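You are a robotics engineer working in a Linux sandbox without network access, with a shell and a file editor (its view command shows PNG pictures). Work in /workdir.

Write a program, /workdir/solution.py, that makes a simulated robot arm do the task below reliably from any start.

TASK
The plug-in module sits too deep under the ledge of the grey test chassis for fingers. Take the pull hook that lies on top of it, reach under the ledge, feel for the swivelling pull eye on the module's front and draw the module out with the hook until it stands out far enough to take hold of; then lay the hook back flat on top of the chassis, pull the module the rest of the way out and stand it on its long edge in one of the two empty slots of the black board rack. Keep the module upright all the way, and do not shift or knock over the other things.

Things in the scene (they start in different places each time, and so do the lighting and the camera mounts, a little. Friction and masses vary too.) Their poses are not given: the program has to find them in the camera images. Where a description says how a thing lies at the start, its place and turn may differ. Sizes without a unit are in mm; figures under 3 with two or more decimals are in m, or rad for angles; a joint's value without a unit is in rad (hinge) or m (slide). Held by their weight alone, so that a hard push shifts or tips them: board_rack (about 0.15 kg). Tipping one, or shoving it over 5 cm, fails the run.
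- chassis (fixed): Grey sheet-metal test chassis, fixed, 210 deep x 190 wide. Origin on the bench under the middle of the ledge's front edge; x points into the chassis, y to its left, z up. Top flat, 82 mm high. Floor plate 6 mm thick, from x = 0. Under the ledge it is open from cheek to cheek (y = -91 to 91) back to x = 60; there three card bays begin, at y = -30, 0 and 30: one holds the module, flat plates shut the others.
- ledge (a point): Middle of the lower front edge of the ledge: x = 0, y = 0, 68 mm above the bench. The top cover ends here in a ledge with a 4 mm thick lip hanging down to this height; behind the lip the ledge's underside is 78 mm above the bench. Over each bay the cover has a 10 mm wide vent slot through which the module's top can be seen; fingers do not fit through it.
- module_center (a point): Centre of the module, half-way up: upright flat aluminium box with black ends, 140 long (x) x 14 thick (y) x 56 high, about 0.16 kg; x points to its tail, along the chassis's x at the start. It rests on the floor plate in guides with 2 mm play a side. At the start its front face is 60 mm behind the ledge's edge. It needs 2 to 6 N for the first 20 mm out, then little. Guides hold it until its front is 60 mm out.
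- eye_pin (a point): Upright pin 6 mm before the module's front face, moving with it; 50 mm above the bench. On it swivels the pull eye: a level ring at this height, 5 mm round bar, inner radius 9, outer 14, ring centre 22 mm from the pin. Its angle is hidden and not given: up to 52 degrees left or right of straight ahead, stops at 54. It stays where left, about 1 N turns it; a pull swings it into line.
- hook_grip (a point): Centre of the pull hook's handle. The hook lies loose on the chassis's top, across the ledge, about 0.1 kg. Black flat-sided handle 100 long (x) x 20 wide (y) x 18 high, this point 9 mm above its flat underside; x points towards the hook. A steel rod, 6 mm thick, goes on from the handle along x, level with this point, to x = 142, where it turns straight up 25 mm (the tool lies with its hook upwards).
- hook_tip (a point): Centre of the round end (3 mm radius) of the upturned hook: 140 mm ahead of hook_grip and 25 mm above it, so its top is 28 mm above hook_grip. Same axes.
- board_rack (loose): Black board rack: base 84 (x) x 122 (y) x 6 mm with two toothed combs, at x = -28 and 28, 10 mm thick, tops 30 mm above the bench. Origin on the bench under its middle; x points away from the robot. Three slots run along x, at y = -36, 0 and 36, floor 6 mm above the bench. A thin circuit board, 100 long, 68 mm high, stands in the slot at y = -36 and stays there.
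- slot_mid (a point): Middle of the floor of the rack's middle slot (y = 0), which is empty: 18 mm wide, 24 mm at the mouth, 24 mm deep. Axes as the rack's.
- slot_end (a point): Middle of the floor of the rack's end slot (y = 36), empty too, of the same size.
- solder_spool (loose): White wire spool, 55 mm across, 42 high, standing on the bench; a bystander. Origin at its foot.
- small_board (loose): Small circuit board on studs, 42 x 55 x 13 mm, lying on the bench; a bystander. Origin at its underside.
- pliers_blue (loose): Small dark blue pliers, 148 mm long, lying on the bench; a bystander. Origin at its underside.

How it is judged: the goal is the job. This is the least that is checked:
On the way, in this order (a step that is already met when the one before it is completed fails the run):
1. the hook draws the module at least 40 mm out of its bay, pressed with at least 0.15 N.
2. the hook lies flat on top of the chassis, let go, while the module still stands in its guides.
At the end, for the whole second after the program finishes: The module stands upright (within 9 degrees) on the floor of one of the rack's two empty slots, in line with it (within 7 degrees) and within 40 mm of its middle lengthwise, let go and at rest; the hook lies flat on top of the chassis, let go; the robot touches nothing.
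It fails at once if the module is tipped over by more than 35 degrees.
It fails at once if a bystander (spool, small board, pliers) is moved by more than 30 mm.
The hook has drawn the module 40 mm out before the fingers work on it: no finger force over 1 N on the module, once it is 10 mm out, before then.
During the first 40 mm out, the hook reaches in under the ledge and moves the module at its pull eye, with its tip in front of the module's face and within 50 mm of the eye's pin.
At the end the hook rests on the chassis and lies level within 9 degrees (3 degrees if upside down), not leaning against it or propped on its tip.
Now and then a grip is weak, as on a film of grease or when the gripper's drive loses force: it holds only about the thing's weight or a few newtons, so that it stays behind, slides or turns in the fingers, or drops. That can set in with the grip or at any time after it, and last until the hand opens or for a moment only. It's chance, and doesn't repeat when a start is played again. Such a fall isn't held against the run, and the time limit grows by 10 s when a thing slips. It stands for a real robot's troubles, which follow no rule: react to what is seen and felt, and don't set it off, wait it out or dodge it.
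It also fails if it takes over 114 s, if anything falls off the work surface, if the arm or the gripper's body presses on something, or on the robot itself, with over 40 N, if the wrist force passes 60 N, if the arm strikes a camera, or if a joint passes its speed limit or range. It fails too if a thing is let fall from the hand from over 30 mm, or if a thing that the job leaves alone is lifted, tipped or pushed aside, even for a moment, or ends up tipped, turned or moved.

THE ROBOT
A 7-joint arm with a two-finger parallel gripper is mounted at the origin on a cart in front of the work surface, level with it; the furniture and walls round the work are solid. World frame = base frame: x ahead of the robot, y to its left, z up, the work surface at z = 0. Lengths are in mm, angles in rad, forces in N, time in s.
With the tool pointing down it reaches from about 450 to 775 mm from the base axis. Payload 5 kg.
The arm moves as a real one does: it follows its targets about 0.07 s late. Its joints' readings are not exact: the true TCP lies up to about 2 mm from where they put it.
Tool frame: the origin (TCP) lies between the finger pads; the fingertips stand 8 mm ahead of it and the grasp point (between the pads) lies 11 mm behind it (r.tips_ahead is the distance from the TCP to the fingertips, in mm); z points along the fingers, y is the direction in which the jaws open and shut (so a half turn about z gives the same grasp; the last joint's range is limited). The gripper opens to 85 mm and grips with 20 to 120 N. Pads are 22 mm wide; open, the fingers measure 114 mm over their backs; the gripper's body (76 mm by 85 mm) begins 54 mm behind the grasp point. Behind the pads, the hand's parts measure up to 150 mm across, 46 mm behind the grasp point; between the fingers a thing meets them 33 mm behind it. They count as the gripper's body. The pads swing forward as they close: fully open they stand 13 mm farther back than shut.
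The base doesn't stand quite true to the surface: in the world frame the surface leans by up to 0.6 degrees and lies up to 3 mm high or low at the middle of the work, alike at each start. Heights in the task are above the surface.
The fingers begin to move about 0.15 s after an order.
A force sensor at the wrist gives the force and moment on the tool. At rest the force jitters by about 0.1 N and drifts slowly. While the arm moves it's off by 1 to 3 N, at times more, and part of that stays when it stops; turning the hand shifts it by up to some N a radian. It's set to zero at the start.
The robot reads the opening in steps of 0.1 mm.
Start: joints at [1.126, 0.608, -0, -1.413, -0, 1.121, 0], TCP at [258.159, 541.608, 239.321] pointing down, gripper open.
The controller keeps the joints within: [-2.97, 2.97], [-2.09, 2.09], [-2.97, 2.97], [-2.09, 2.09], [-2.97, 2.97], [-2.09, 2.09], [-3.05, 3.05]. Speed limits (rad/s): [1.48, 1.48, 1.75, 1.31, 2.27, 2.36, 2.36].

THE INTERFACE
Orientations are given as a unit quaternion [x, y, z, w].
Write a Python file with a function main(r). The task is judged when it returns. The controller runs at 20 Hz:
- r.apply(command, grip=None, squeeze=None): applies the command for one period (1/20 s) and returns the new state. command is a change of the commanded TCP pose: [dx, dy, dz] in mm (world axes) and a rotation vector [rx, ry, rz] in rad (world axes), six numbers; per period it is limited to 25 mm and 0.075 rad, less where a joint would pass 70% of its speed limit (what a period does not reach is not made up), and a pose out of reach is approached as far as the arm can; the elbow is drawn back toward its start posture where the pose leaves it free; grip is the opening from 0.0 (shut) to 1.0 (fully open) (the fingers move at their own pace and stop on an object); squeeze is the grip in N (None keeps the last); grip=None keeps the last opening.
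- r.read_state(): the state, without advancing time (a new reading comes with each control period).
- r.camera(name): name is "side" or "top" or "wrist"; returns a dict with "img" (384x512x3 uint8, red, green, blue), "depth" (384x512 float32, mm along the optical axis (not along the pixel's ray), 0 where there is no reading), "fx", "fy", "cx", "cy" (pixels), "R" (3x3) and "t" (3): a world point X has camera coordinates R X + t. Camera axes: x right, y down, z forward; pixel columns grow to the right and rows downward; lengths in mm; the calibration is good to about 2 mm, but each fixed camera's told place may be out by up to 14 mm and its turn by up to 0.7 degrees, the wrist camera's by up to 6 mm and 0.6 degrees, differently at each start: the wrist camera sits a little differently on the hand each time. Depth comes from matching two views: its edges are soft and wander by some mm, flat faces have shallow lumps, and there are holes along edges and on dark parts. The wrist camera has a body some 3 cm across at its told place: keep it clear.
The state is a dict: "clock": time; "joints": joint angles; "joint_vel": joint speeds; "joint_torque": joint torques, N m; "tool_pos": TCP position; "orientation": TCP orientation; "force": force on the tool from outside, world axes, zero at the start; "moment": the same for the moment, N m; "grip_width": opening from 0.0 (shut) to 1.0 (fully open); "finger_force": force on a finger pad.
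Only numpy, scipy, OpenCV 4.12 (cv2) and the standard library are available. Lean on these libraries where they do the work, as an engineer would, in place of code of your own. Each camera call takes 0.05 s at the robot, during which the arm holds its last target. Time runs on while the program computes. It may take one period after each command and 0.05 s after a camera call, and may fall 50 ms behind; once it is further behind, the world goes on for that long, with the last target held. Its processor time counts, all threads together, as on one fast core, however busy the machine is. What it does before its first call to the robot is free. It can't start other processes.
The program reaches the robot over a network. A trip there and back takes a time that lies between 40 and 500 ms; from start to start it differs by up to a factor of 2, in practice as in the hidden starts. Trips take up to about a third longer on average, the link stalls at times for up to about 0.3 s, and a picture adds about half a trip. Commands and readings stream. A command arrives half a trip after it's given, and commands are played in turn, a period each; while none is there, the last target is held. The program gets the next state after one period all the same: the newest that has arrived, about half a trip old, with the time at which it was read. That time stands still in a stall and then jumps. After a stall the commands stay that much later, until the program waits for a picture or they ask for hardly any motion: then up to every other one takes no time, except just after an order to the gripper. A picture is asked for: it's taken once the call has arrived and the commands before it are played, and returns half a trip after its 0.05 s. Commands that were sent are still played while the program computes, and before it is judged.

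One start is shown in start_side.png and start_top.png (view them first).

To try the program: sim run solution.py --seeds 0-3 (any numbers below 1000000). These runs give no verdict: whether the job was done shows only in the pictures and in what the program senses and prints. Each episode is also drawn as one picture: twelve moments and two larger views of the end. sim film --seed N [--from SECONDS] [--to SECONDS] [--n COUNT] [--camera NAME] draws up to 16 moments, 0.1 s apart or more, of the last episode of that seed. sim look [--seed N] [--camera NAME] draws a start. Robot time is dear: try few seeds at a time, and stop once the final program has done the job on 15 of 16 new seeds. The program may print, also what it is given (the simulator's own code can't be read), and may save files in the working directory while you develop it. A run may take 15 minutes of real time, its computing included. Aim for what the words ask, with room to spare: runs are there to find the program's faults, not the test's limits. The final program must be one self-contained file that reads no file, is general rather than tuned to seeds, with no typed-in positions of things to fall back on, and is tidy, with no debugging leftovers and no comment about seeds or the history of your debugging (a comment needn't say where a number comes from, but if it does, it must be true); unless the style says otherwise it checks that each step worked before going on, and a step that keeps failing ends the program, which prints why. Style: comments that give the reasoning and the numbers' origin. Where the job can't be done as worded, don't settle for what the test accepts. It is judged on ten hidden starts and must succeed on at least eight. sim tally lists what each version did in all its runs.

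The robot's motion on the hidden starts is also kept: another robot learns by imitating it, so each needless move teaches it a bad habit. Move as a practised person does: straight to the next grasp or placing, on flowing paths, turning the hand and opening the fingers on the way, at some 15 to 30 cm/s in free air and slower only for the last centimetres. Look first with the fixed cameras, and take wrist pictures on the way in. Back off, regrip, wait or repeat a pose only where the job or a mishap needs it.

View /workdir/start_side.png

View /workdir/start_top.png

```bash
cd /workdir; ls -la; sim --help; sim run --help; sim film --help; sim look --help; nproc; python3 -c "import numpy,scipy,cv2;print(numpy.__version__,scipy.__version__,cv2.__version__)"; python3 -c "import matplotlib"
```

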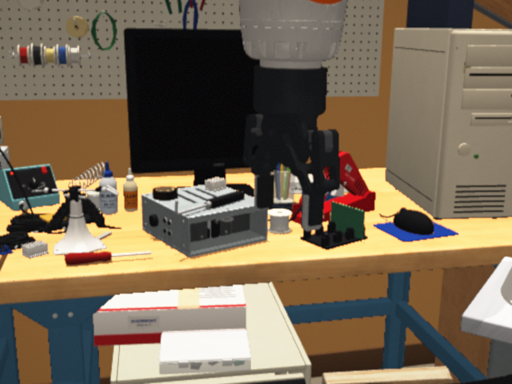

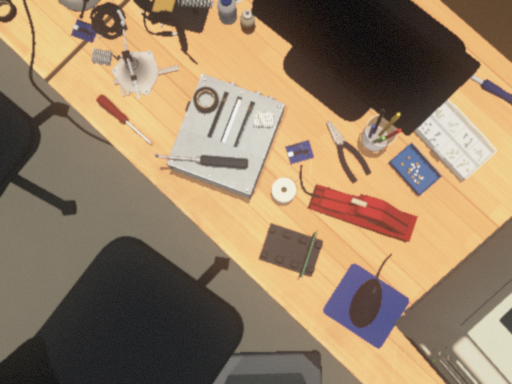

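```text
total 580
drwxr-xr-x  3 agent agent   4096 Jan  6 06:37 .
drwxr-xr-x 23 root  root    4096 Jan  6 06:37 ..
drwxr-xr-x  2 agent agent   4096 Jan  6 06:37 pics
-rw-r--r--  1 agent agent 263874 Jan  1  1970 start_side.png
-rw-r--r--  1 agent agent 313100 Jan  1  1970 start_top.png
usage: sim [-h] {run,look,film,tally} ...

positional arguments:
  {run,look,film,tally}

options:
  -h, --help            show this help message and exit
usage: sim run [-h] [--seeds SEEDS] [--film] program

positional arguments:
  program

options:
  -h, --help     show this help message and exit
  --seeds SEEDS
  --film
usage: sim film [-h] [--seed SEED] [--from START] [--to STOP] [--n N]
                [--camera CAMERA]

options:
  -h, --help       show this help message and exit
  --seed SEED
  --from START
  --to STOP
  --n N
  --camera CAMERA
usage: sim look [-h] [--seed SEED] [--camera CAMERA]

options:
  -h, --help       show this help message and exit
  --seed SEED
  --camera CAMERA
4
2.3.5 1.16.1 4.12.0
Traceback (most recent call last):
  File "<string>", line 1, in <module>
    import matplotlib
ModuleNotFoundError: No module named 'matplotlib'
```

```bash
cd /workdir; mkdir -p data; cat > grab.py <<'E'
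import numpy as np, pickle, time, os
def main(r):
    s=r.read_state(); print(s, r.tips_ahead, [a for a in dir(r) if not a.startswith('_')])
    d={}
    for n in ['top','side','wrist']:
        d[n]=r.camera(n); print(n, r.read_state()['clock'])
        c=d[n]; print(c['fx'],c['fy'],c['cx'],c['cy'],np.round(c['R'],3),np.round(-c['R'].T@c['t'],1), c.keys())
    d['top2']=r.camera('top')
    d['s']=s
    pickle.dump(d,open('data/g_%d.pkl'%(time.time()*1000),'wb'))
E
sim run grab.py --seeds 0-5; ls data pics
```

```text
seed 0: ran (2.56 s)
  peaks (forces smoothed over 0.04 s; joint_speed as a share of its limit): {'wrist_N': 0.04, 'joint_speed': 0.0}
  printed:
    {'clock': 0.0, 'joints': array([ 1.12599731e+00,  6.07798721e-01,  4.94617573e-06, -1.41319844e+00,
            4.92711763e-09,  1.12059245e+00,  5.01220009e-06]), 'joint_vel': array([-1.03374902e-03, -4.38191998e-04, -6.44029854e-04,  7.29075758e-05,
            2.89794780e-04,  8.21154417e-04,  2.01733744e-04]), 'joint_torque': array([-4.51331236e-01, -5.84818338e+01, -7.09085782e-01,  2.37924526e+01,
           -6.58842306e-01,  1.65083232e-02,  2.70771235e-02]), 'tool_pos': array([258.15938463, 541.61112782, 239.32242451]), 'orientation': array([ 8.45658716e-01,  5.33724027e-01,  5.32418645e-07, -2.00870200e-06]), 'force': array([0., 0., 0.]), 'moment': array([-0.00229176, -0.0014824 , -0.00344717]), 'finger_force': 0.0, 'grip_width': 0.9997306791569086} 8.0 ['IKError', 'apply', 'camera', 'read_state', 'tips_ahead']
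    top 0.225
    639.7575065816447 639.7575065816447 254.58740564394287 190.3758997979402 [[-0.003 -1.    -0.008]
     [-0.994  0.004 -0.106]
     [ 0.106  0.008 -0.994]] [ 492.    32.1 1405.3] dict_keys(['img', 'depth', 'fx', 'fy', 'cx', 'cy', 'R', 't'])
    side 0.5333
    631.6967717700657 631.6967717700657 267.52055445665303 192.73539232143855 [[-0.853 -0.521 -0.014]
     [-0.123  0.228 -0.966]
     [ 0.507 -0.823 -0.258]] [ -67.2 1113.6  426.2] dict_keys(['img', 'depth', 'fx', 'fy', 'cx', 'cy', 'R', 't'])
    wrist 0.8583
    408.8566949181279 408.8566949181279 256.2679643588222 188.959756240704 [[ 0.903 -0.431  0.   ]
     [-0.408 -0.854  0.323]
     [-0.139 -0.291 -0.947]] [295.1 616.2 373.5] dict_keys(['img', 'depth', 'fx', 'fy', 'cx', 'cy', 'R', 't'])
seed 1: ran (3.12 s)
  peaks (forces smoothed over 0.04 s; joint_speed as a share of its limit): {'wrist_N': 0.04, 'joint_speed': 0.0}
  printed:
    {'clock': 0.0, 'joints': array([ 1.12600052e+00,  6.07801668e-01,  4.61089544e-07, -1.41320164e+00,
            9.13425508e-07,  1.12060096e+00, -1.34458411e-06]), 'joint_vel': array([-0.00090151, -0.00010235,  0.00108128,  0.00085523,  0.00040331,
            0.00013473,  0.00046081]), 'joint_torque': array([-4.47385052e-01, -5.84524704e+01, -6.94969746e-01,  2.38274064e+01,
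           -6.32685800e-01,  2.77859096e-02,  2.66173723e-02]), 'tool_pos': array([258.15784   , 541.60707336, 239.31950323]), 'orientation': array([ 8.45657249e-01,  5.33726350e-01, -5.19903281e-06,  2.63935842e-06]), 'force': array([0., 0., 0.]), 'moment': array([ 0.0034017 , -0.00778294,  0.00230266]), 'finger_force': 0.0, 'grip_width': 0.9997306791569086} 8.0 ['IKError', 'apply', 'camera', 'read_state', 'tips_ahead']
    top 0.3
    639.7575065816447 639.7575065816447 254.58740564394287 190.3758997979402 [[-0.019 -1.    -0.009]
     [-0.996  0.02  -0.082]
     [ 0.082  0.008 -0.997]] [ 481.9   24.5 1394.4] dict_keys(['img', 'depth', 'fx', 'fy', 'cx', 'cy', 'R', 't'])
    side 0.775
    631.6967717700657 631.6967717700657 267.52055445665303 192.73539232143855 [[-0.864 -0.504 -0.006]
     [-0.134  0.241 -0.961]
     [ 0.486 -0.83  -0.276]] [ -49.3 1117.6  450.3] dict_keys(['img', 'depth', 'fx', 'fy', 'cx', 'cy', 'R', 't'])
    wrist 1.225
    408.8566949181279 408.8566949181279 256.2679643588222 188.959756240704 [[ 0.903 -0.431  0.   ]
     [-0.408 -0.854  0.323]
     [-0.139 -0.291 -0.947]] [295.1 616.2 373.5] dict_keys(['img', 'depth', 'fx', 'fy', 'cx', 'cy', 'R', 't'])
seed 2: ran (2.88 s)
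  peaks (forces smoothed over 0.04 s; joint_speed as a share of its limit): {'wrist_N': 0.04, 'joint_speed': 0.0}
  printed:
    {'clock': 0.0, 'joints': array([ 1.12600485e+00,  6.07801778e-01,  2.52953140e-06, -1.41319874e+00,
           -2.58557431e-06,  1.12060354e+00,  7.98729695e-07]), 'joint_vel': array([ 0.00043428,  0.00025846,  0.00064684, -0.00058636,  0.00029168,
           -0.00032669,  0.00018128]), 'joint_torque': array([-4.51860962e-01, -5.84794226e+01, -7.38855605e-01,  2.37921323e+01,
           -6.50797901e-01,  1.85011725e-02, -4.68398973e-03]), 'tool_pos': array([258.15552769, 541.60882392, 239.32048208]), 'orientation': array([ 8.45655806e-01,  5.33728636e-01, -4.58426316e-06,  3.41565222e-06]), 'force': array([0., 0., 0.]), 'moment': array([ 0.00085671,  0.0044695 , -0.00243426]), 'finger_force': 0.0, 'grip_width': 0.9997306791569086} 8.0 ['IKError', 'apply', 'camera', 'read_state', 'tips_ahead']
    top 0.275
    639.7575065816447 639.7575065816447 254.58740564394287 190.3758997979402 [[-0.031 -0.999 -0.017]
     [-0.994  0.032 -0.106]
     [ 0.107  0.014 -0.994]] [ 475.3   12.8 1432.1] dict_keys(['img', 'depth', 'fx', 'fy', 'cx', 'cy', 'R', 't'])
    side 0.675
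    631.6967717700657 631.6967717700657 267.52055445665303 192.73539232143855 [[-0.849 -0.527 -0.032]
     [-0.112  0.239 -0.964]
     [ 0.516 -0.815 -0.262]] [ -42.  1117.5  446.8] dict_keys(['img', 'depth', 'fx', 'fy', 'cx', 'cy', 'R', 't'])
    wrist 1.0583
    408.8566949181279 408.8566949181279 256.2679643588222 188.959756240704 [[ 0.903 -0.431  0.   ]
     [-0.408 -0.854  0.323]
     [-0.139 -0.291 -0.947]] [295.1 616.2 373.5] dict_keys(['img', 'depth', 'fx', 'fy', 'cx', 'cy', 'R', 't'])
seed 3: ran (2.82 s)
  peaks (forces smoothed over 0.04 s; joint_speed as a share of its limit): {'wrist_N': 0.04, 'joint_speed': 0.0}
  printed:
    {'clock': 0.0, 'joints': array([ 1.12600173e+00,  6.07801200e-01, -6.82653583e-07, -1.41319910e+00,
            5.24190563e-06,  1.12059926e+00,  1.81284599e-06]), 'joint_vel': array([-3.77551210e-05,  4.36932287e-04, -7.35557671e-05, -3.75811043e-04,
           -1.46445103e-04, -1.10192164e-03,  6.33480887e-05]), 'joint_torque': array([-4.22049501e-01, -5.84668835e+01, -7.23525320e-01,  2.37653161e+01,
           -6.51561295e-01,  3.55444019e-02,  3.27456305e-02]), 'tool_pos': array([258.15748405, 541.60916026, 239.32069764]), 'orientation': array([ 8.45658522e-01,  5.33724333e-01, -4.07786368e-06,  1.36981351e-08]), 'force': array([0., 0., 0.]), 'moment': array([-0.00226398, -0.00314734, -0.00481284]), 'finger_force': 0.0, 'grip_width': 0.9997306791569086} 8.0 ['IKError', 'apply', 'camera', 'read_state', 'tips_ahead']
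    top 0.2667
    639.7575065816447 639.7575065816447 254.58740564394287 190.3758997979402 [[-0.012 -1.    -0.008]
     [-0.996  0.013 -0.089]
     [ 0.089  0.007 -0.996]] [ 489.6   12.9 1425.3] dict_keys(['img', 'depth', 'fx', 'fy', 'cx', 'cy', 'R', 't'])
    side 0.6417
    631.6967717700657 631.6967717700657 267.52055445665303 192.73539232143855 [[-0.839 -0.544  0.028]
     [-0.165  0.205 -0.965]
     [ 0.519 -0.814 -0.262]] [ -67.7 1118.6  445. ] dict_keys(['img', 'depth', 'fx', 'fy', 'cx', 'cy', 'R', 't'])
    wrist 1.025
    408.8566949181279 408.8566949181279 256.2679643588222 188.959756240704 [[ 0.903 -0.431  0.   ]
     [-0.408 -0.854  0.323]
     [-0.139 -0.291 -0.947]] [295.1 616.2 373.5] dict_keys(['img', 'depth', 'fx', 'fy', 'cx', 'cy', 'R', 't'])
seed 4: ran (2.68 s)
  peaks (forces smoothed over 0.04 s; joint_speed as a share of its limit): {'wrist_N': 0.04, 'joint_speed': 0.0}
  printed:
    {'clock': 0.0, 'joints': array([ 1.12600128e+00,  6.07801804e-01,  1.62136995e-06, -1.41319653e+00,
            1.58429492e-06,  1.12059904e+00, -5.16619349e-06]), 'joint_vel': array([-3.90900136e-04, -4.65248723e-04, -3.10256043e-04,  2.86182783e-04,
            2.00385381e-04, -7.32838984e-04,  6.10034066e-05]), 'joint_torque': array([-4.41323411e-01, -5.85031865e+01, -7.34255644e-01,  2.37975172e+01,
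           -6.64919050e-01,  5.71574346e-02, -1.17972593e-02]), 'tool_pos': array([258.15793982, 541.61026272, 239.32126397]), 'orientation': array([ 8.45655851e-01,  5.33728566e-01, -2.62247697e-06,  2.64301538e-07]), 'force': array([0., 0., 0.]), 'moment': array([ 0.00893944, -0.00642068,  0.00959994]), 'finger_force': 0.0, 'grip_width': 0.9997306791569086} 8.0 ['IKError', 'apply', 'camera', 'read_state', 'tips_ahead']
    top 0.25
    639.7575065816447 639.7575065816447 254.58740564394287 190.3758997979402 [[-0.038 -0.999 -0.005]
     [-0.993  0.038 -0.108]
     [ 0.108  0.001 -0.994]] [ 485.7   21.6 1387.5] dict_keys(['img', 'depth', 'fx', 'fy', 'cx', 'cy', 'R', 't'])
    side 0.5917
    631.6967717700657 631.6967717700657 267.52055445665303 192.73539232143855 [[-0.844 -0.535  0.025]
     [-0.162  0.21  -0.964]
     [ 0.511 -0.818 -0.264]] [ -60.6 1116.1  451.1] dict_keys(['img', 'depth', 'fx', 'fy', 'cx', 'cy', 'R', 't'])
    wrist 0.9333
    408.8566949181279 408.8566949181279 256.2679643588222 188.959756240704 [[ 0.903 -0.431  0.   ]
     [-0.408 -0.854  0.323]
     [-0.139 -0.291 -0.947]] [295.1 616.2 373.5] dict_keys(['img', 'depth', 'fx', 'fy', 'cx', 'cy', 'R', 't'])
seed 5: ran (3.35 s)
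  peaks (forces smoothed over 0.04 s; joint_speed as a share of its limit): {'wrist_N': 0.04, 'joint_speed': 0.0}
  printed:
    {'clock': 0.0, 'joints': array([ 1.12600197e+00,  6.07798394e-01,  7.85123982e-07, -1.41320401e+00,
            2.19523735e-06,  1.12059500e+00, -6.14026736e-06]), 'joint_vel': array([-5.72990101e-04, -8.65278925e-04,  3.79897413e-04,  5.88104537e-05,
            2.52163328e-04, -1.69223571e-03, -4.63303700e-04]), 'joint_torque': array([-4.29076029e-01, -5.85103184e+01, -7.07343662e-01,  2.37518003e+01,
           -6.70217737e-01,  1.12088304e-02,  3.90598656e-02]), 'tool_pos': array([258.15702813, 541.60859909, 239.32061499]), 'orientation': array([ 8.45655660e-01,  5.33728869e-01, -2.65537375e-06,  2.42189409e-07]), 'force': array([0., 0., 0.]), 'moment': array([-0.00075549,  0.0020222 ,  0.0032416 ]), 'finger_force': 0.0, 'grip_width': 0.9997306791569086} 8.0 ['IKError', 'apply', 'camera', 'read_state', 'tips_ahead']
    top 0.35
    639.7575065816447 639.7575065816447 254.58740564394287 190.3758997979402 [[-0.025 -1.    -0.007]
     [-0.993  0.026 -0.115]
     [ 0.116  0.004 -0.993]] [ 462.7   20.  1419.9] dict_keys(['img', 'depth', 'fx', 'fy', 'cx', 'cy', 'R', 't'])
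    side 0.8667
    631.6967717700657 631.6967717700657 267.52055445665303 192.73539232143855 [[-0.856 -0.517 -0.027]
     [-0.118  0.245 -0.962]
     [ 0.504 -0.82  -0.271]] [ -42.7 1106.7  440.5] dict_keys(['img', 'depth', 'fx', 'fy', 'cx', 'cy', 'R', 't'])
    wrist 1.3833
    408.8566949181279 408.8566949181279 256.2679643588222 188.959756240704 [[ 0.903 -0.431  0.   ]
     [-0.408 -0.854  0.323]
     [-0.139 -0.291 -0.947]] [295.1 616.2 373.5] dict_keys(['img', 'depth', 'fx', 'fy', 'cx', 'cy', 'R', 't'])
6 run
data:
g_1799217458642.pkl
g_1799217458720.pkl
g_1799217458839.pkl
g_1799217459067.pkl
g_1799217464564.pkl
g_1799217464909.pkl

pics:
```

```bash
cd /workdir; cat > v.py <<'E'
import pickle,glob,numpy as np,cv2
fs=sorted(glob.glob('data/g_*'))
def cloud(c):
    v,u=np.mgrid[:384,:512]; z=c['depth']
    P=np.stack([(u-c['cx'])/c['fx']*z,(v-c['cy'])/c['fy']*z,z],-1)
    return (P-c['t'])@c['R']
rows=[];rows2=[]
for f in fs:
    d=pickle.load(open(f,'rb')); c=d['top']; W=cloud(c)
    print(f,np.round(-c['R'].T@c['t']))
    h=cv2.applyColorMap(np.clip((W[...,2]+20)*255/160,0,255).astype(np.uint8),cv2.COLORMAP_TURBO); h[c['depth']==0]=0
    rows.append(np.hstack([c['img'][...,::-1],h,d['side']['img'][...,::-1]]))
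cv2.imwrite('a.png',np.vstack(rows[:3]));cv2.imwrite('b.png',np.vstack(rows[3:]))
cv2.imwrite('c.png',d['wrist']['img'][...,::-1])
E
python3 v.py
```

View /workdir/a.png

View /workdir/b.png

View /workdir/c.png

```text
data/g_1799217458642.pkl [ 492.   32. 1405.]
data/g_1799217458720.pkl [ 475.   13. 1432.]
data/g_1799217458839.pkl [ 490.   13. 1425.]
data/g_1799217459067.pkl [ 482.   24. 1394.]
data/g_1799217464564.pkl [ 486.   22. 1387.]
data/g_1799217464909.pkl [ 463.   20. 1420.]
```

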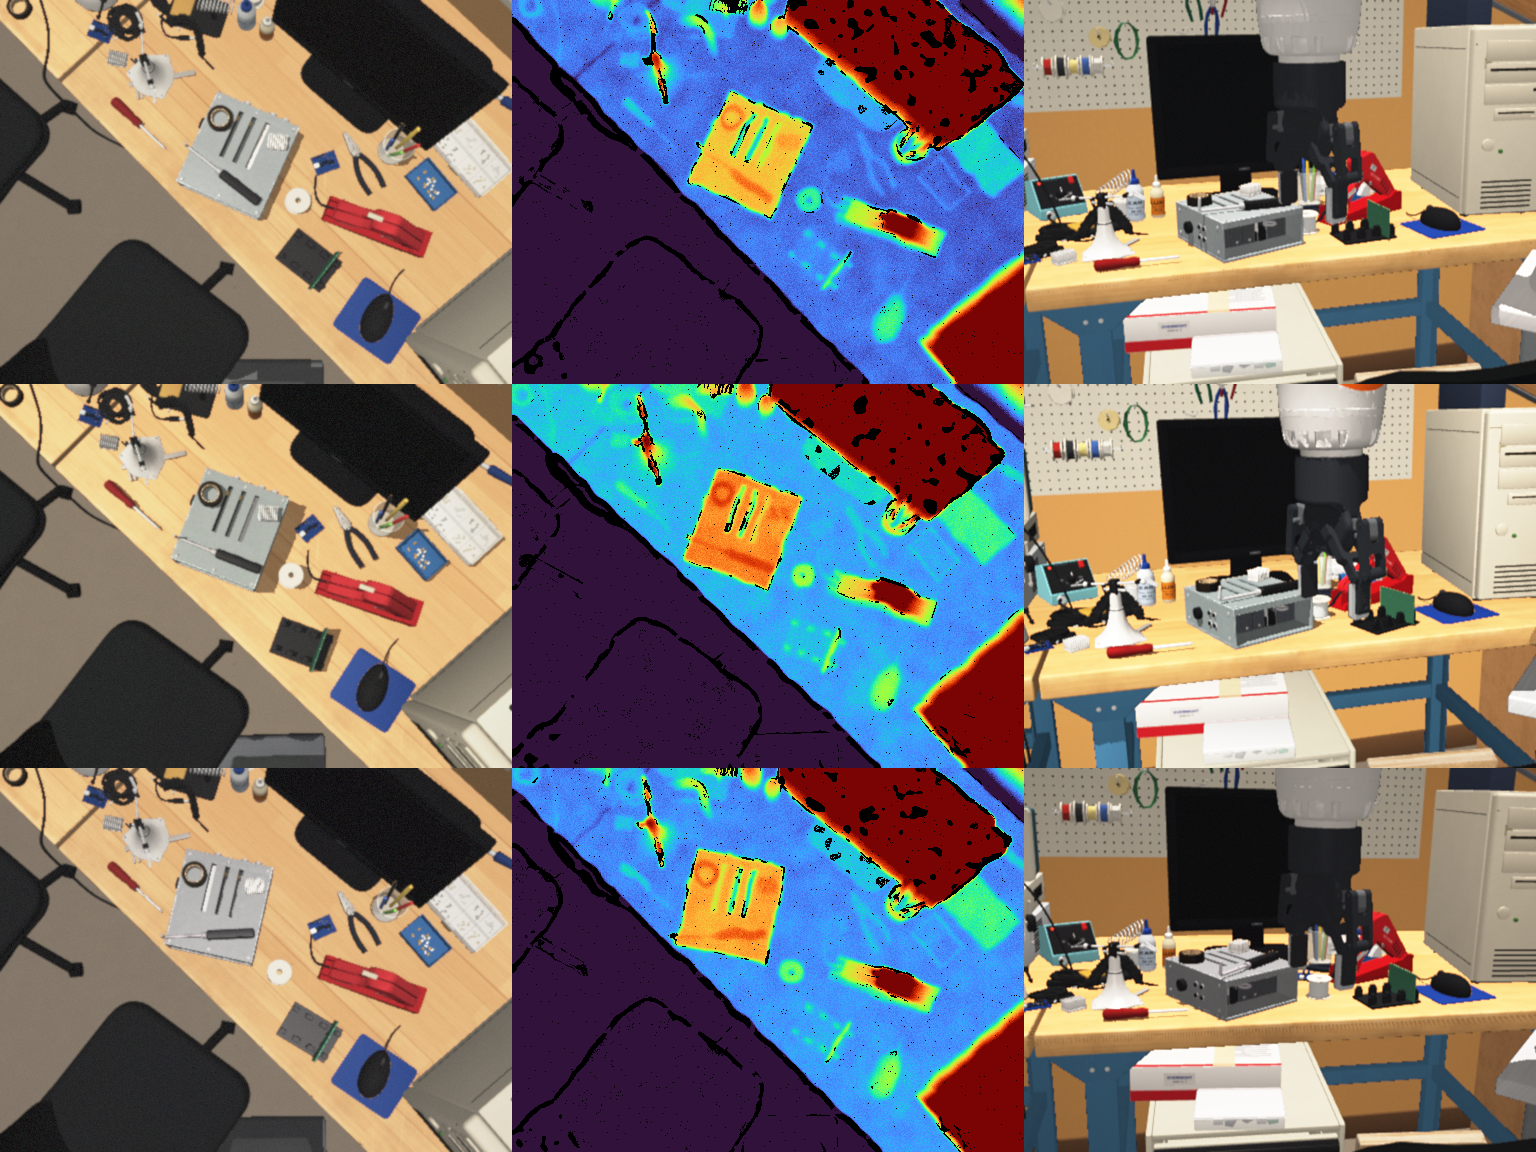

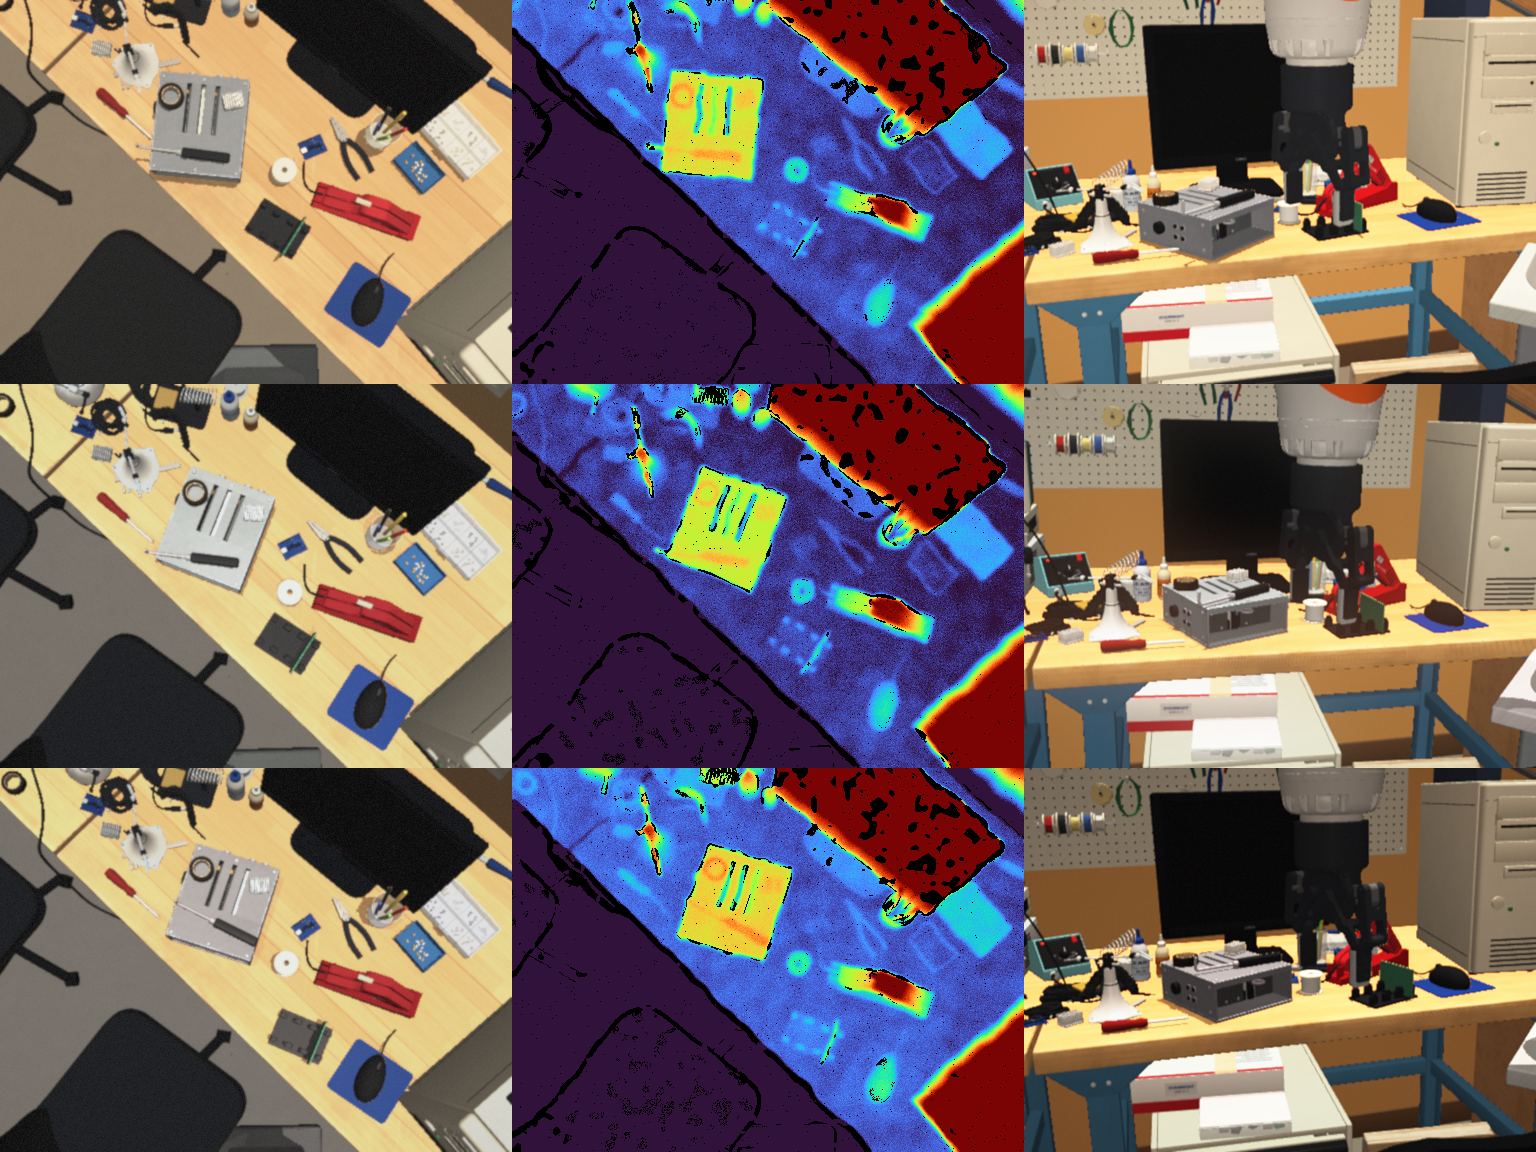

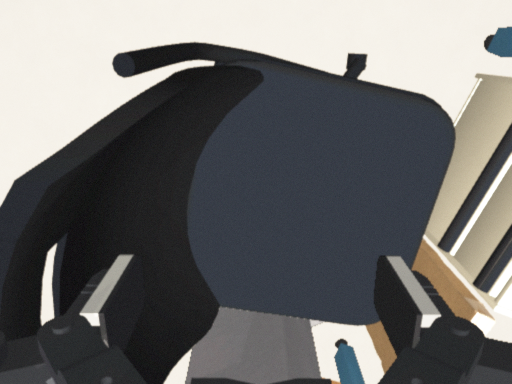

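```bash
cd /workdir; cat > v2.py <<'E'
import pickle,glob,numpy as np,cv2
from v import cloud,fs
ims=[];ws=[]
for f in fs:
    d=pickle.load(open(f,'rb')); c=d['top']; W=cloud(c)
    # ortho image z=0..
    X,Y=np.meshgrid(np.arange(900,300,-1.),np.arange(350,-300,-1.),indexing='ij')
    P=np.stack([X,Y,0*X+40],-1)@c['R'].T+c['t']
    im=cv2.remap(c['img'],(P[...,0]/P[...,2]*c['fx']+c['cx']).astype('f4'),(P[...,1]/P[...,2]*c['fy']+c['cy']).astype('f4'),cv2.INTER_CUBIC)[...,::-1].copy()
    for r in (400,450,500,600,700,775): cv2.circle(im,(350,900),r,(0,255,0),1)
    cv2.line(im,(350,0),(350,600),(0,255,0))
    ims.append(im)
    w=d['wrist']; h=cv2.applyColorMap(np.clip((w['depth']-80)*255/120,0,255).astype(np.uint8),cv2.COLORMAP_TURBO); h[w['depth']==0]=0
    ws.append(np.hstack([w['img'][220:,:,::-1],h[220:]]))
cv2.imwrite('a.png',np.vstack([np.hstack(ims[:3]),np.hstack(ims[3:])]))
cv2.imwrite('b.png',np.vstack(ws))
cv2.imwrite('c.png',np.vstack([np.hstack([cv2.resize(pickle.load(open(f,'rb'))['side']['img'][170:280,110:300,::-1],None,fx=3,fy=3,interpolation=cv2.INTER_CUBIC) for f in fs[i:i+3]]) for i in (0,3)]))
E
python3 v2.py >/dev/null
```

View /workdir/a.png

View /workdir/b.png

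View /workdir/c.png

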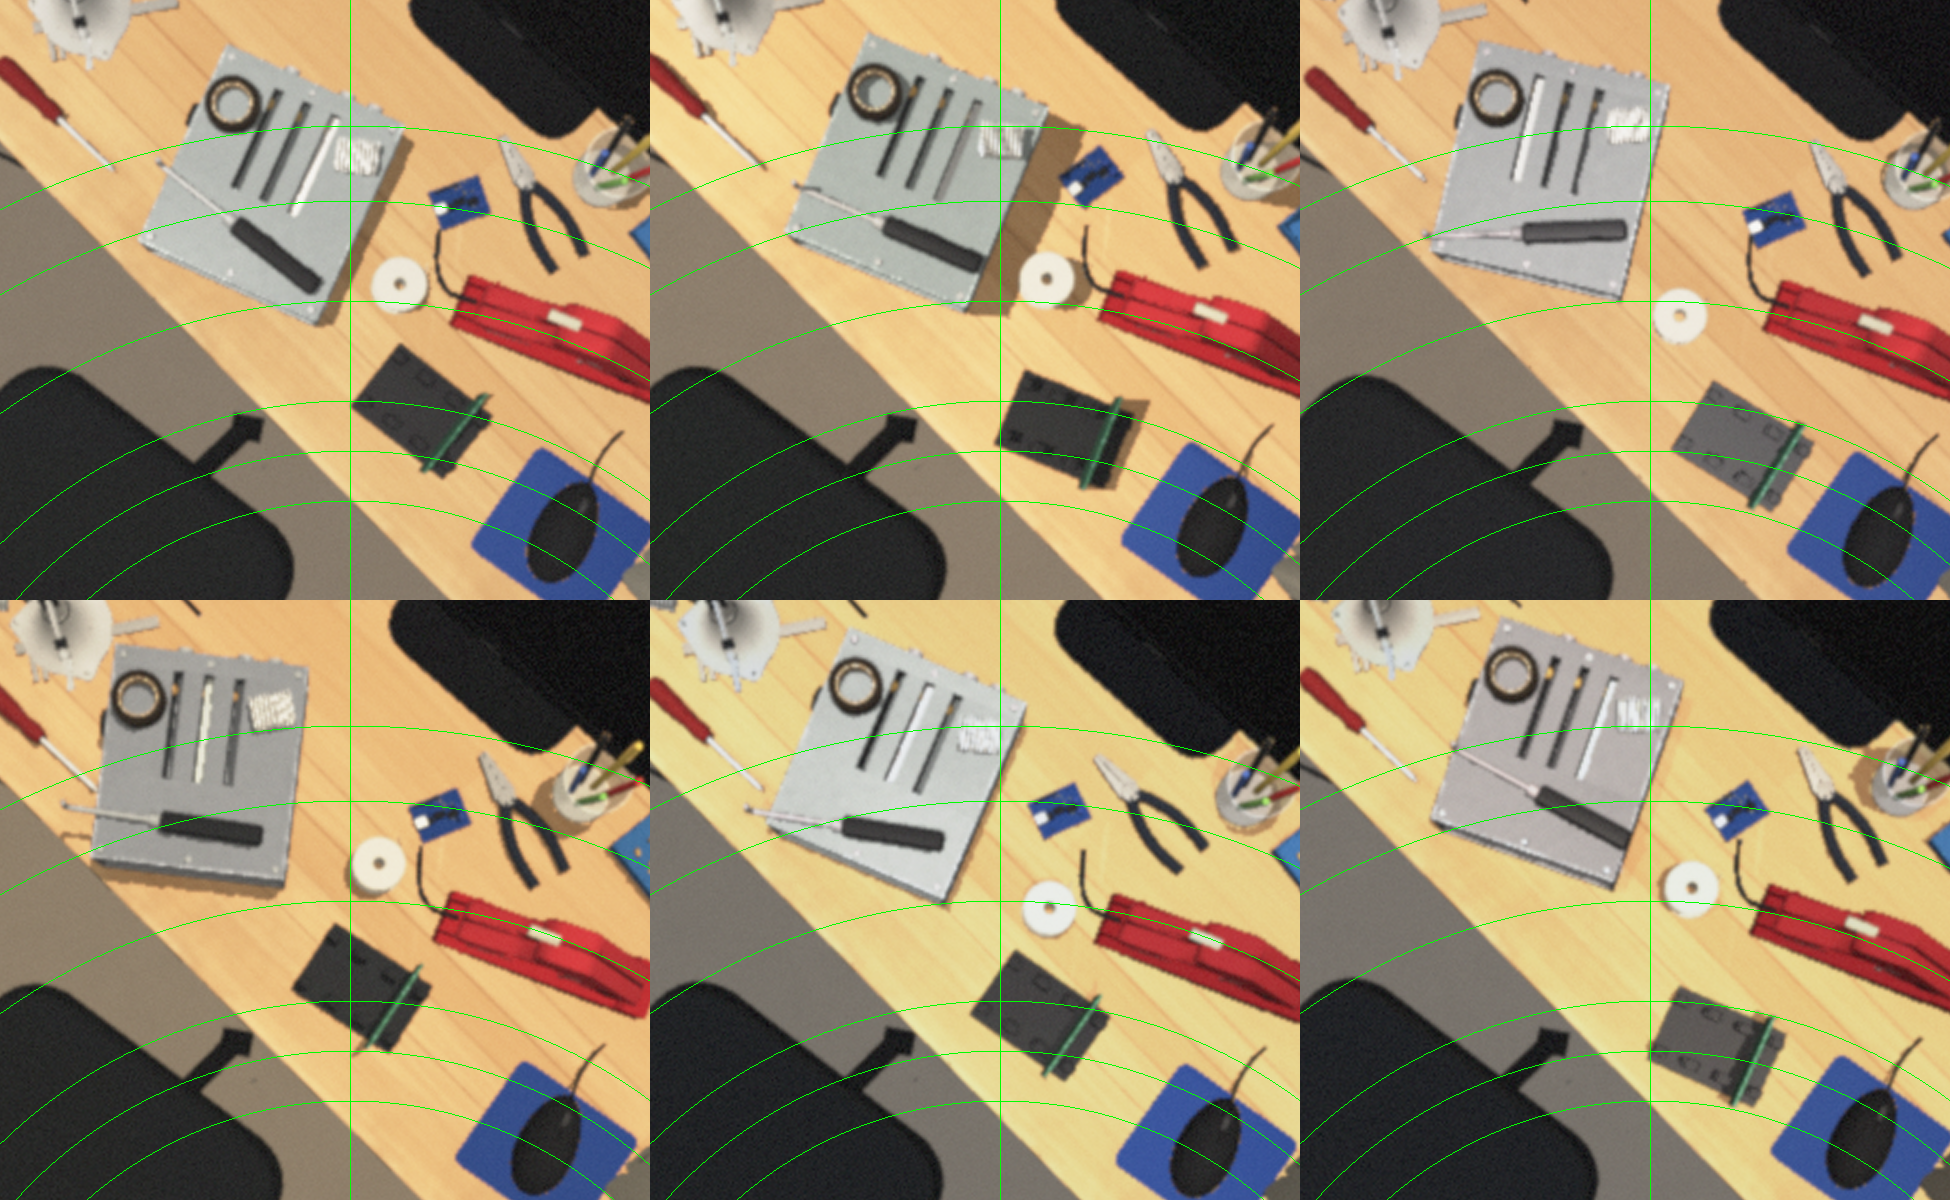

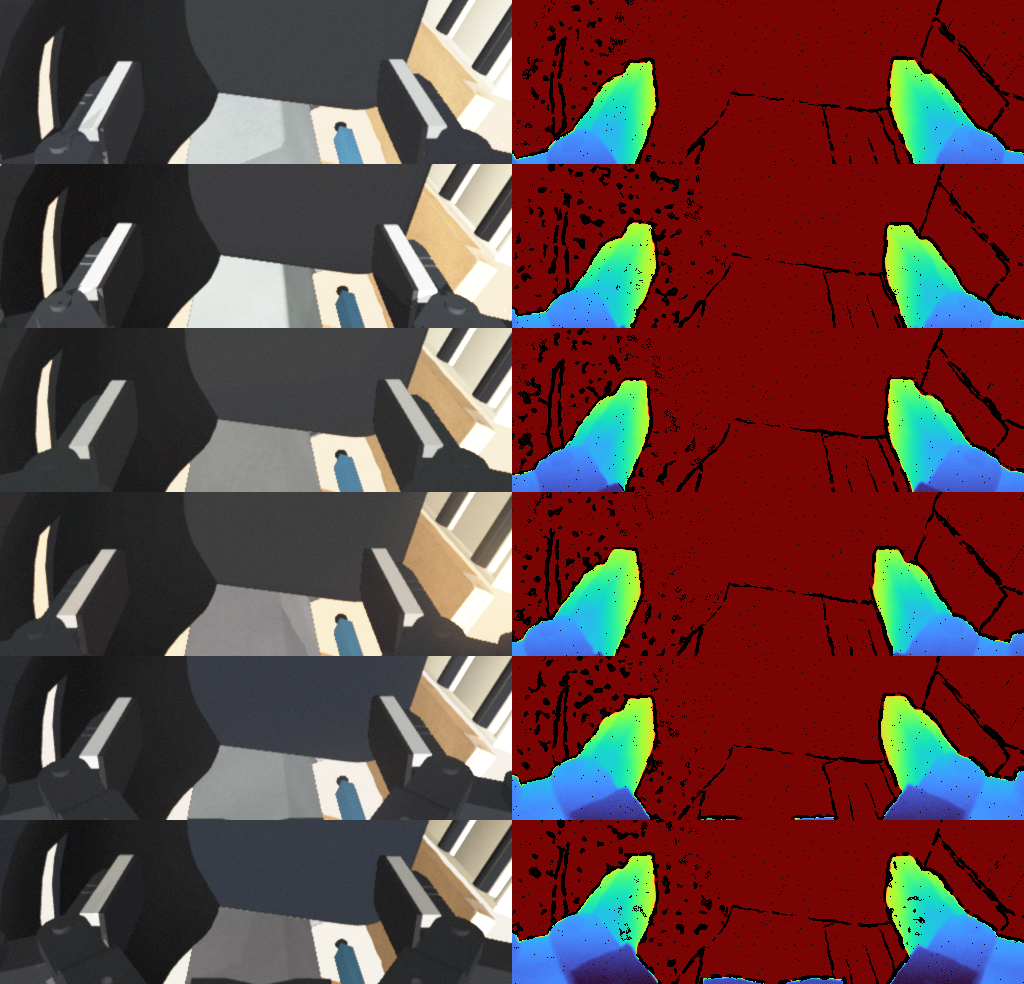

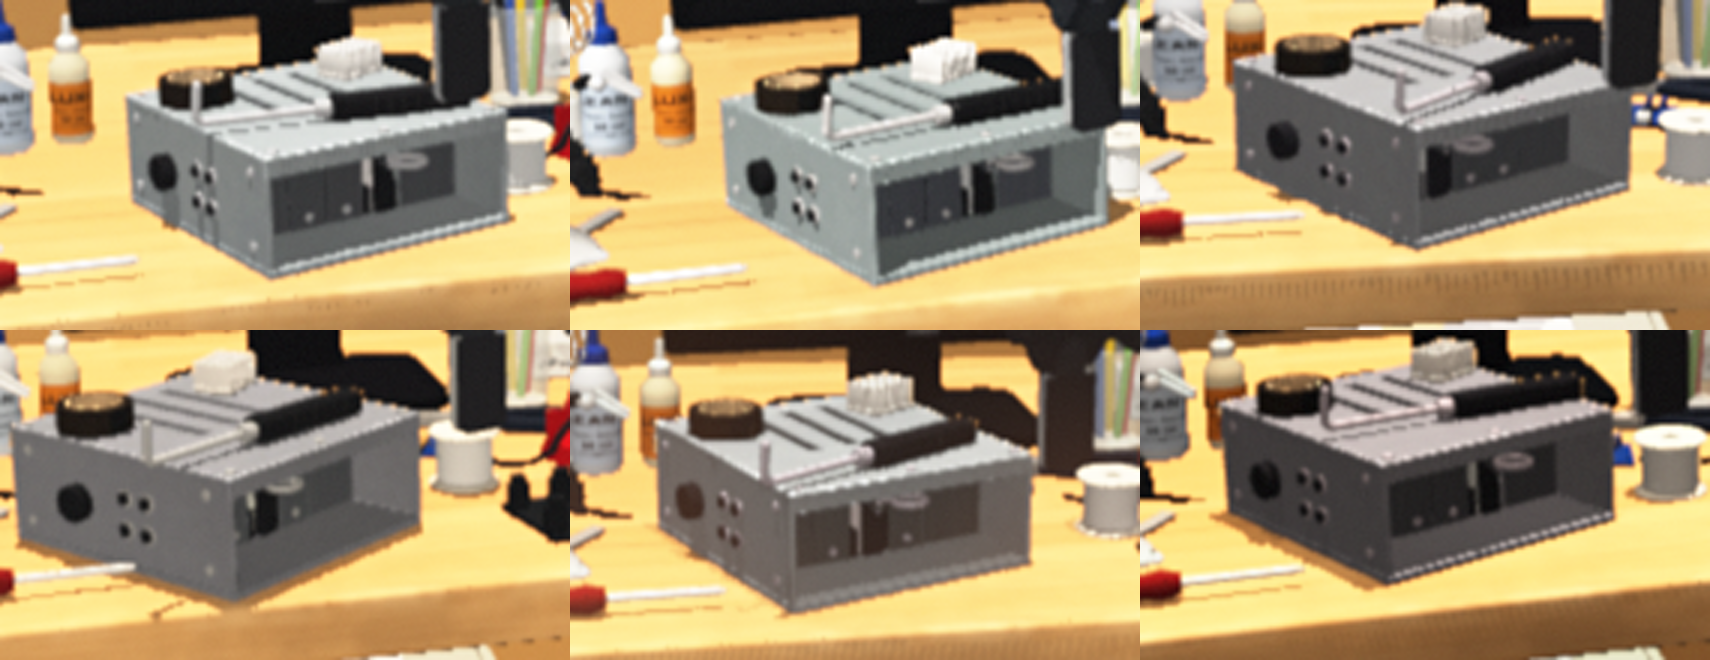

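```bash
cd /workdir; cat > base.py <<'E'
import numpy as np, cv2
from scipy.spatial.transform import Rotation as Rot
from scipy.optimize import least_squares
DT=0.05
def rotz(a):
    c,s=np.cos(a),np.sin(a); return np.array([[c,-s,0],[s,c,0],[0,0,1.]])
def wrap(a): return (a+np.pi)%(2*np.pi)-np.pi
class Frame:
    def __init__(s,p,yaw): s.p=np.array(p,float); s.yaw=float(yaw); s.R=rotz(yaw)
    def world(s,*q): return np.asarray(q[0] if len(q)==1 else q,float)@s.R.T+s.p
    def local(s,w): return (np.asarray(w)-s.p)@s.R
    def __repr__(s): return '(%.1f %.1f %.1f | %.2f)'%(*s.p,np.degrees(s.yaw))
def cloud(c):
    v,u=np.mgrid[:384,:512]; z=c['depth']
    P=np.stack([(u-c['cx'])/c['fx']*z,(v-c['cy'])/c['fy']*z,z],-1)
    W=(P-c['t'])@c['R']; W[z==0]=np.nan
    return W
def project(c,X):
    P=np.asarray(X)@c['R'].T+c['t']
    return np.stack([P[...,0]/P[...,2]*c['fx']+c['cx'],P[...,1]/P[...,2]*c['fy']+c['cy']],-1)
def on_plane(c,uv,z):
    uv=np.asarray(uv,float)
    d=np.stack([(uv[...,0]-c['cx'])/c['fx'],(uv[...,1]-c['cy'])/c['fy'],np.ones(uv.shape[:-1])],-1)@c['R']
    o=-c['R'].T@c['t']
    return o+d*((z-o[2])/d[...,2])[...,None]
def sample(c,img,X):
    uv=project(c,X).astype('f4')
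    return cv2.remap(img,uv[...,0],uv[...,1],cv2.INTER_LINEAR,borderMode=cv2.BORDER_REPLICATE)
def blobs(mask,k):
    m=cv2.morphologyEx(mask.astype('u1'),cv2.MORPH_OPEN,cv2.getStructuringElement(cv2.MORPH_ELLIPSE,(k,k)))
    n,l,st,_=cv2.connectedComponentsWithStats(m)
    for i in range(1,n):
        if st[i,4]>60: yield np.argwhere(l==i)[:,::-1]
def rect(P):
    (x,y),(a,b),ang=cv2.minAreaRect(P[:,:2].astype('f4'))
    ang=np.radians(ang)
    if a<b: a,b,ang=b,a,ang+np.pi/2
    return np.array([x,y]),a,b,ang
def survey(c):
    W=cloud(c); P=W[::4,::4].reshape(-1,3); P=P[np.abs(P[:,2])<35]
    A=np.c_[P[:,:2],np.ones(len(P))]; k=np.array([0,0,np.median(P[:,2])])
    for tol in (12,6,4,3):
        ok=np.abs(A@k-P[:,2])<tol; k=np.linalg.lstsq(A[ok],P[ok,2],rcond=None)[0]
    H=W[...,2]-W[...,:2]@k[:2]-k[2]
    zb=lambda p:p[0]*k[0]+p[1]*k[1]+k[2]
    m=cv2.morphologyEx(((H>60)&(H<115)).astype('u1'),cv2.MORPH_CLOSE,np.ones((7,7),'u1'))
    best=None
    for uv in blobs(m,11):
        z=np.nanmedian(W[uv[:,1],uv[:,0],2]); ctr,a,b,ang=rect(on_plane(c,uv,z))
        e=abs(a-210)+abs(b-190)
        if best is None or e<best[0]: best=e,ctr,a,b,ang,uv
    e,ctr,a,b,ang,uv=best; print('chassis',a,b)
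    if ctr@[np.cos(ang),np.sin(ang)]<0: ang+=np.pi
    ch=Frame([*(ctr-105*np.array([np.cos(ang),np.sin(ang)])),zb(ctr)],wrap(ang))
    img=c['img'].astype('f4'); g=img.max(2)
    lid=np.zeros(g.shape,bool); lid[uv[:,1],uv[:,0]]=1
    best=None
    for uv in blobs(cv2.dilate(lid.astype('u1'),np.ones((7,7),'u1')).astype(bool)&(g<0.55*np.median(g[lid])),7):
        ctr,a,b,ang=rect(on_plane(c,uv,ch.p[2]+98)); e=abs(a-100)+2*abs(b-20)
        if best is None or e<best[0]: best=e,ctr,a,b,ang
    e,ctr,a,b,ang=best; print('handle',a,b)
    sc=[]
    for an in (ang,ang+np.pi):
        f=Frame([*ctr,ch.p[2]+91],wrap(an)); X,Y=np.meshgrid(np.arange(60,130,2.),np.arange(-12,13,1.))
        p=sample(c,g,f.world(np.stack([X,Y,0*X],-1))).mean(1)
        sc.append((np.abs(p[5:-5]-(p[:-10]+p[10:])/2).max(),f))
    print('rod',[s[0] for s in sc]); hook=max(sc,key=lambda s:s[0])[1]
    R,G,B=img.transpose(2,0,1); wood=np.median(g[np.abs(H)<3])
    green=(G>1.2*R)&(G>1.05*B)&(G>40)
    dark=(g<0.55*wood)&(B<1.4*R+8)&(R<1.35*B+8)
    best=None
    for uv in blobs((dark|green)&~(H>80)&~(H<-25),7):
        gr=uv[green[uv[:,1],uv[:,0]]]
        if len(gr)<15: continue
        z=zb(np.nanmedian(W[uv[:,1],uv[:,0]],0))
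        ctr,a,b,ang=rect(on_plane(c,uv,z+6)); e=abs(a-122)+abs(b-88)
        if best is None or e<best[0]: best=e,ctr,a,b,ang,z,gr
    e,ctr,a,b,ang,z,gr=best; print('rack',a,b,len(gr))
    rack=Frame([*ctr,z],wrap(ang-np.pi/2))
    if rack.local(on_plane(c,gr,z+50).mean(0))[1]>0: rack=Frame(rack.p,wrap(rack.yaw+np.pi))
    return ch,hook,rack
E
cat > t1.py <<'E'
from base import *
import pickle,glob,time
for f in sorted(glob.glob('data/g_*')):
    d=pickle.load(open(f,'rb')); t=time.process_time(); ch,h,r=survey(d['top']); print(time.process_time()-t,ch,h,r,ch.local(h.p).round(),np.degrees(h.yaw-ch.yaw).round())
E
python3 t1.py
```

```text
chassis 211.3358917236328 190.19863891601562
handle 100.180908203125 19.858577728271484
rod [np.float32(27.120285), np.float32(1.0651398)]
rack 120.21105194091797 83.20848846435547 191
0.04310309600000006 (617.1 120.8 2.0 | -24.69) (637.9 72.0 93.0 | 52.02) (488.6 -74.1 2.1 | -37.71) [ 39. -36.  91.] 77.0
chassis 209.6768341064453 192.5358123779297
handle 102.05873107910156 20.02283477783203
rod [np.float32(31.414474), np.float32(6.355423)]
rack 118.8554916381836 85.2279281616211 204
0.03434354100000003 (622.5 120.9 17.6 | -22.14) (644.9 62.4 108.6 | 66.67) (470.5 -65.3 15.8 | -22.26) [ 43. -46.  91.] 89.0
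chassis 208.9754180908203 193.06407165527344
handle 89.30628204345703 18.82034683227539
rod [np.float32(21.40776), np.float32(1.8957977)]
rack 119.92557525634766 82.222900390625 163
0.02982409999999991 (621.7 121.8 9.8 | -13.36) (660.4 76.0 100.8 | 89.34) (452.8 -94.1 11.5 | -31.59) [ 48. -36.  91.] 103.0
chassis 213.344482421875 194.6887664794922
handle 98.69525146484375 21.528369903564453
rod [np.float32(35.189026), np.float32(1.1868591)]
rack 119.03044128417969 82.0611801147461 153
0.030686380999999985 (628.2 161.7 -5.7 | -6.88) (663.4 135.0 85.3 | 81.89) (513.5 -12.8 -7.3 | -33.60) [ 38. -22.  91.] 89.0
chassis 211.9906005859375 192.78543090820312
handle 97.87618255615234 20.4898681640625
rod [np.float32(35.093155), np.float32(1.346283)]
rack 120.33661651611328 82.54112243652344 150
0.03680591499999997 (633.2 141.3 -11.4 | -21.91) (659.7 104.1 79.6 | 80.61) (484.8 -42.2 -11.1 | -35.24) [ 38. -25.  91.] 103.0
chassis 210.0801239013672 193.63565063476562
handle 97.735595703125 18.8279972076416
rod [np.float32(37.14743), np.float32(11.446854)]
rack 119.92366027832031 82.58942413330078 158
0.03900205400000001 (643.2 126.5 -1.5 | -19.09) (672.8 64.7 89.5 | 61.70) (453.4 -68.7 -1.4 | -24.85) [ 48. -49.  91.] 81.0
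```

```bash
cd /workdir; cat > mot.py <<'E'
from base import *
from scipy.ndimage import gaussian_filter1d
YAW=190.; ACC=700.
def plan(start,legs):
    """legs: (x,y,z,yaw,speed,blend)"""
    sc=np.array([1,1,1,YAW]); P=[np.array(start)*sc]+[np.array(l[:4])*sc for l in legs]
    pts=[P[0]]; lim=[legs[0][4]]; a=P[0]
    def line(a,b,v):
        n=int(np.linalg.norm(b-a)/0.5)+1
        for t in np.arange(1,n+1)/n: pts.append(a+(b-a)*t); lim.append(v)
    for i,l in enumerate(legs):
        b=P[i+1]
        if i==len(legs)-1: line(a,b,l[4]); break
        u,w=b-a,P[i+2]-b; lu,lw=np.linalg.norm(u)+1e-9,np.linalg.norm(w)+1e-9
        d=min(l[5],lu,lw*(1 if i==len(legs)-2 else .5)); p,q=b-u/lu*d,b+w/lw*d
        line(a,p,l[4]); n=int(d*3)+2
        for t in np.arange(1,n+1)/n:
            pts.append((1-t)**2*p+2*t*(1-t)*b+t*t*q); lim.append(l[4] if t<.5 else legs[i+1][4])
        a=q
    pts=np.array(pts); lim=np.array(lim,float)
    keep=np.r_[True,np.linalg.norm(np.diff(pts,axis=0),axis=1)>1e-4]; pts,lim=pts[keep],lim[keep]
    if len(pts)<3: return pts[-1:]/sc
    d=np.diff(pts,axis=0); ds=np.linalg.norm(d,axis=1); t=d/ds[:,None]
    kap=np.linalg.norm(np.diff(t,axis=0),axis=1)/(.5*(ds[1:]+ds[:-1]))
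    v=np.minimum(lim,np.r_[0,np.sqrt(ACC/(kap+1e-9)),0]); s=np.r_[0,np.cumsum(ds)]
    v2=np.minimum.accumulate(v*v-2*ACC*s)+2*ACC*s
    v2=np.minimum.accumulate((v2+2*ACC*s)[::-1])[::-1]-2*ACC*s
    v=np.sqrt(np.maximum(v2,0)); T=np.r_[0,np.cumsum(2*ds/(v[1:]+v[:-1]))]
    n=int(np.ceil(T[-1]/DT)); tt=np.arange(1,n+1)*T[-1]/n
    return np.stack([np.interp(tt,T,pts[:,k]) for k in range(4)],1)/sc
class Arm:
    def __init__(s,r):
        s.r=r; s.state=r.read_state(); R=Rot.from_quat(s.state['orientation']).as_matrix()
        s.pose=np.r_[s.state['tool_pos'],np.arctan2(R[1,0],R[0,0])]; s.log=[]
    def step(s,pose=None,**k):
        d=np.zeros(4) if pose is None else pose-s.pose
        s.state=s.r.apply([*d[:3],0,0,d[3]],**k); s.pose=s.pose+d
        s.log.append((s.pose.copy(),s.state))
    def move(s,*legs,**k):
        for p in plan(s.pose,legs): s.step(p,**k); k={}
    def wait(s,t,**k):
        for _ in range(round(t/DT)): s.step(**k); k={}
E
cat > e1.py <<'E'
import pickle,time
def main(r):
    a=Arm(r); D={'top':r.camera('top')}; ch,hk,rk=survey(D['top']); D['w']=[]
    def snap(n):
        c=r.camera('wrist'); a.step(); D['w'].append((n,c,a.pose.copy(),a.state))
    snap('start')
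    p=hk.world(60,0,0)
    a.move((p[0],p[1],205,hk.yaw,280,0)); snap('hover'); a.wait(.3); snap('hover_b')
    p=ch.world(20,0,0)
    a.move((p[0],p[1],205,ch.yaw,280,0)); a.wait(.3); snap('x')
    a.move((p[0],p[1],205,ch.yaw-np.pi/2,280,0)); a.wait(.3); snap('-y')
    p=ch.world(-120,0,0)
    a.move((p[0],p[1],205,ch.yaw,280,0)); 
    p=rk.world(-40,80,0)
    a.move((p[0],p[1],120,rk.yaw,280,0)); a.wait(.3); snap('rack')
    D['log']=a.log; D['fr']=[(f.p,f.yaw) for f in (ch,hk,rk)]
    pickle.dump(D,open('data/e1_%d.pkl'%round(-(D['top']['R'].T@D['top']['t'])[2]*10),'wb'))
E
(cat base.py; grep -v '^from base' mot.py; cat e1.py) > run.py; sim run run.py --seeds 0-5; ls data pics
```

```text
seed 0: ran (13.23 s)
  peaks (forces smoothed over 0.04 s; joint_speed as a share of its limit): {'wrist_N': 2.63, 'joint_speed': 0.57}
  printed:
    chassis 211.3358917236328 190.19863891601562
    handle 100.180908203125 19.858577728271484
    rod [np.float32(27.120285), np.float32(1.0651398)]
    rack 120.21105194091797 83.20848846435547 191
seed 1: ran (14.22 s)
  peaks (forces smoothed over 0.04 s; joint_speed as a share of its limit): {'wrist_N': 2.46, 'joint_speed': 0.58}
  printed:
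    chassis 213.344482421875 194.6887664794922
    handle 98.69525146484375 21.528369903564453
    rod [np.float32(35.189026), np.float32(1.1868591)]
    rack 119.03044128417969 82.0611801147461 153
seed 2: ran (13.96 s)
  peaks (forces smoothed over 0.04 s; joint_speed as a share of its limit): {'wrist_N': 1.63, 'joint_speed': 0.57}
  printed:
    chassis 209.6768341064453 192.5358123779297
    handle 102.05873107910156 20.02283477783203
    rod [np.float32(31.414474), np.float32(6.355423)]
    rack 118.8554916381836 85.2279281616211 204
seed 3: ran (14.0 s)
  peaks (forces smoothed over 0.04 s; joint_speed as a share of its limit): {'wrist_N': 1.5, 'joint_speed': 0.57}
  printed:
    chassis 208.9754180908203 193.06407165527344
    handle 89.30628204345703 18.82034683227539
    rod [np.float32(21.40776), np.float32(1.8957977)]
    rack 119.92557525634766 82.222900390625 163
seed 4: ran (13.73 s)
  peaks (forces smoothed over 0.04 s; joint_speed as a share of its limit): {'wrist_N': 1.5, 'joint_speed': 0.58}
  printed:
    chassis 211.9906005859375 192.78543090820312
    handle 97.87618255615234 20.4898681640625
    rod [np.float32(35.093155), np.float32(1.346283)]
    rack 120.33661651611328 82.54112243652344 150
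seed 5: ran (14.82 s)
  peaks (forces smoothed over 0.04 s; joint_speed as a share of its limit): {'wrist_N': 1.56, 'joint_speed': 0.58}
  printed:
    chassis 210.0801239013672 193.63565063476562
    handle 97.735595703125 18.8279972076416
    rod [np.float32(37.14743), np.float32(11.446854)]
    rack 119.92366027832031 82.58942413330078 158
seed 0 drawn, picture: /workdir/pics/film_12_0.png
seed 1 drawn, picture: /workdir/pics/film_12_1.png
seed 2 drawn, picture: /workdir/pics/film_12_2.png
seed 3 drawn, picture: /workdir/pics/film_12_3.png
seed 4 drawn, picture: /workdir/pics/film_12_4.png
seed 5 drawn, picture: /workdir/pics/film_12_5.png
6 run
data:
e1_13875.pkl
e1_13944.pkl
e1_14053.pkl
e1_14199.pkl
e1_14253.pkl
e1_14321.pkl
g_1799217458642.pkl
g_1799217458720.pkl
g_1799217458839.pkl
g_1799217459067.pkl
g_1799217464564.pkl
g_1799217464909.pkl

pics:
film_12_0.png
film_12_1.png
film_12_2.png
film_12_3.png
film_12_4.png
film_12_5.png
```

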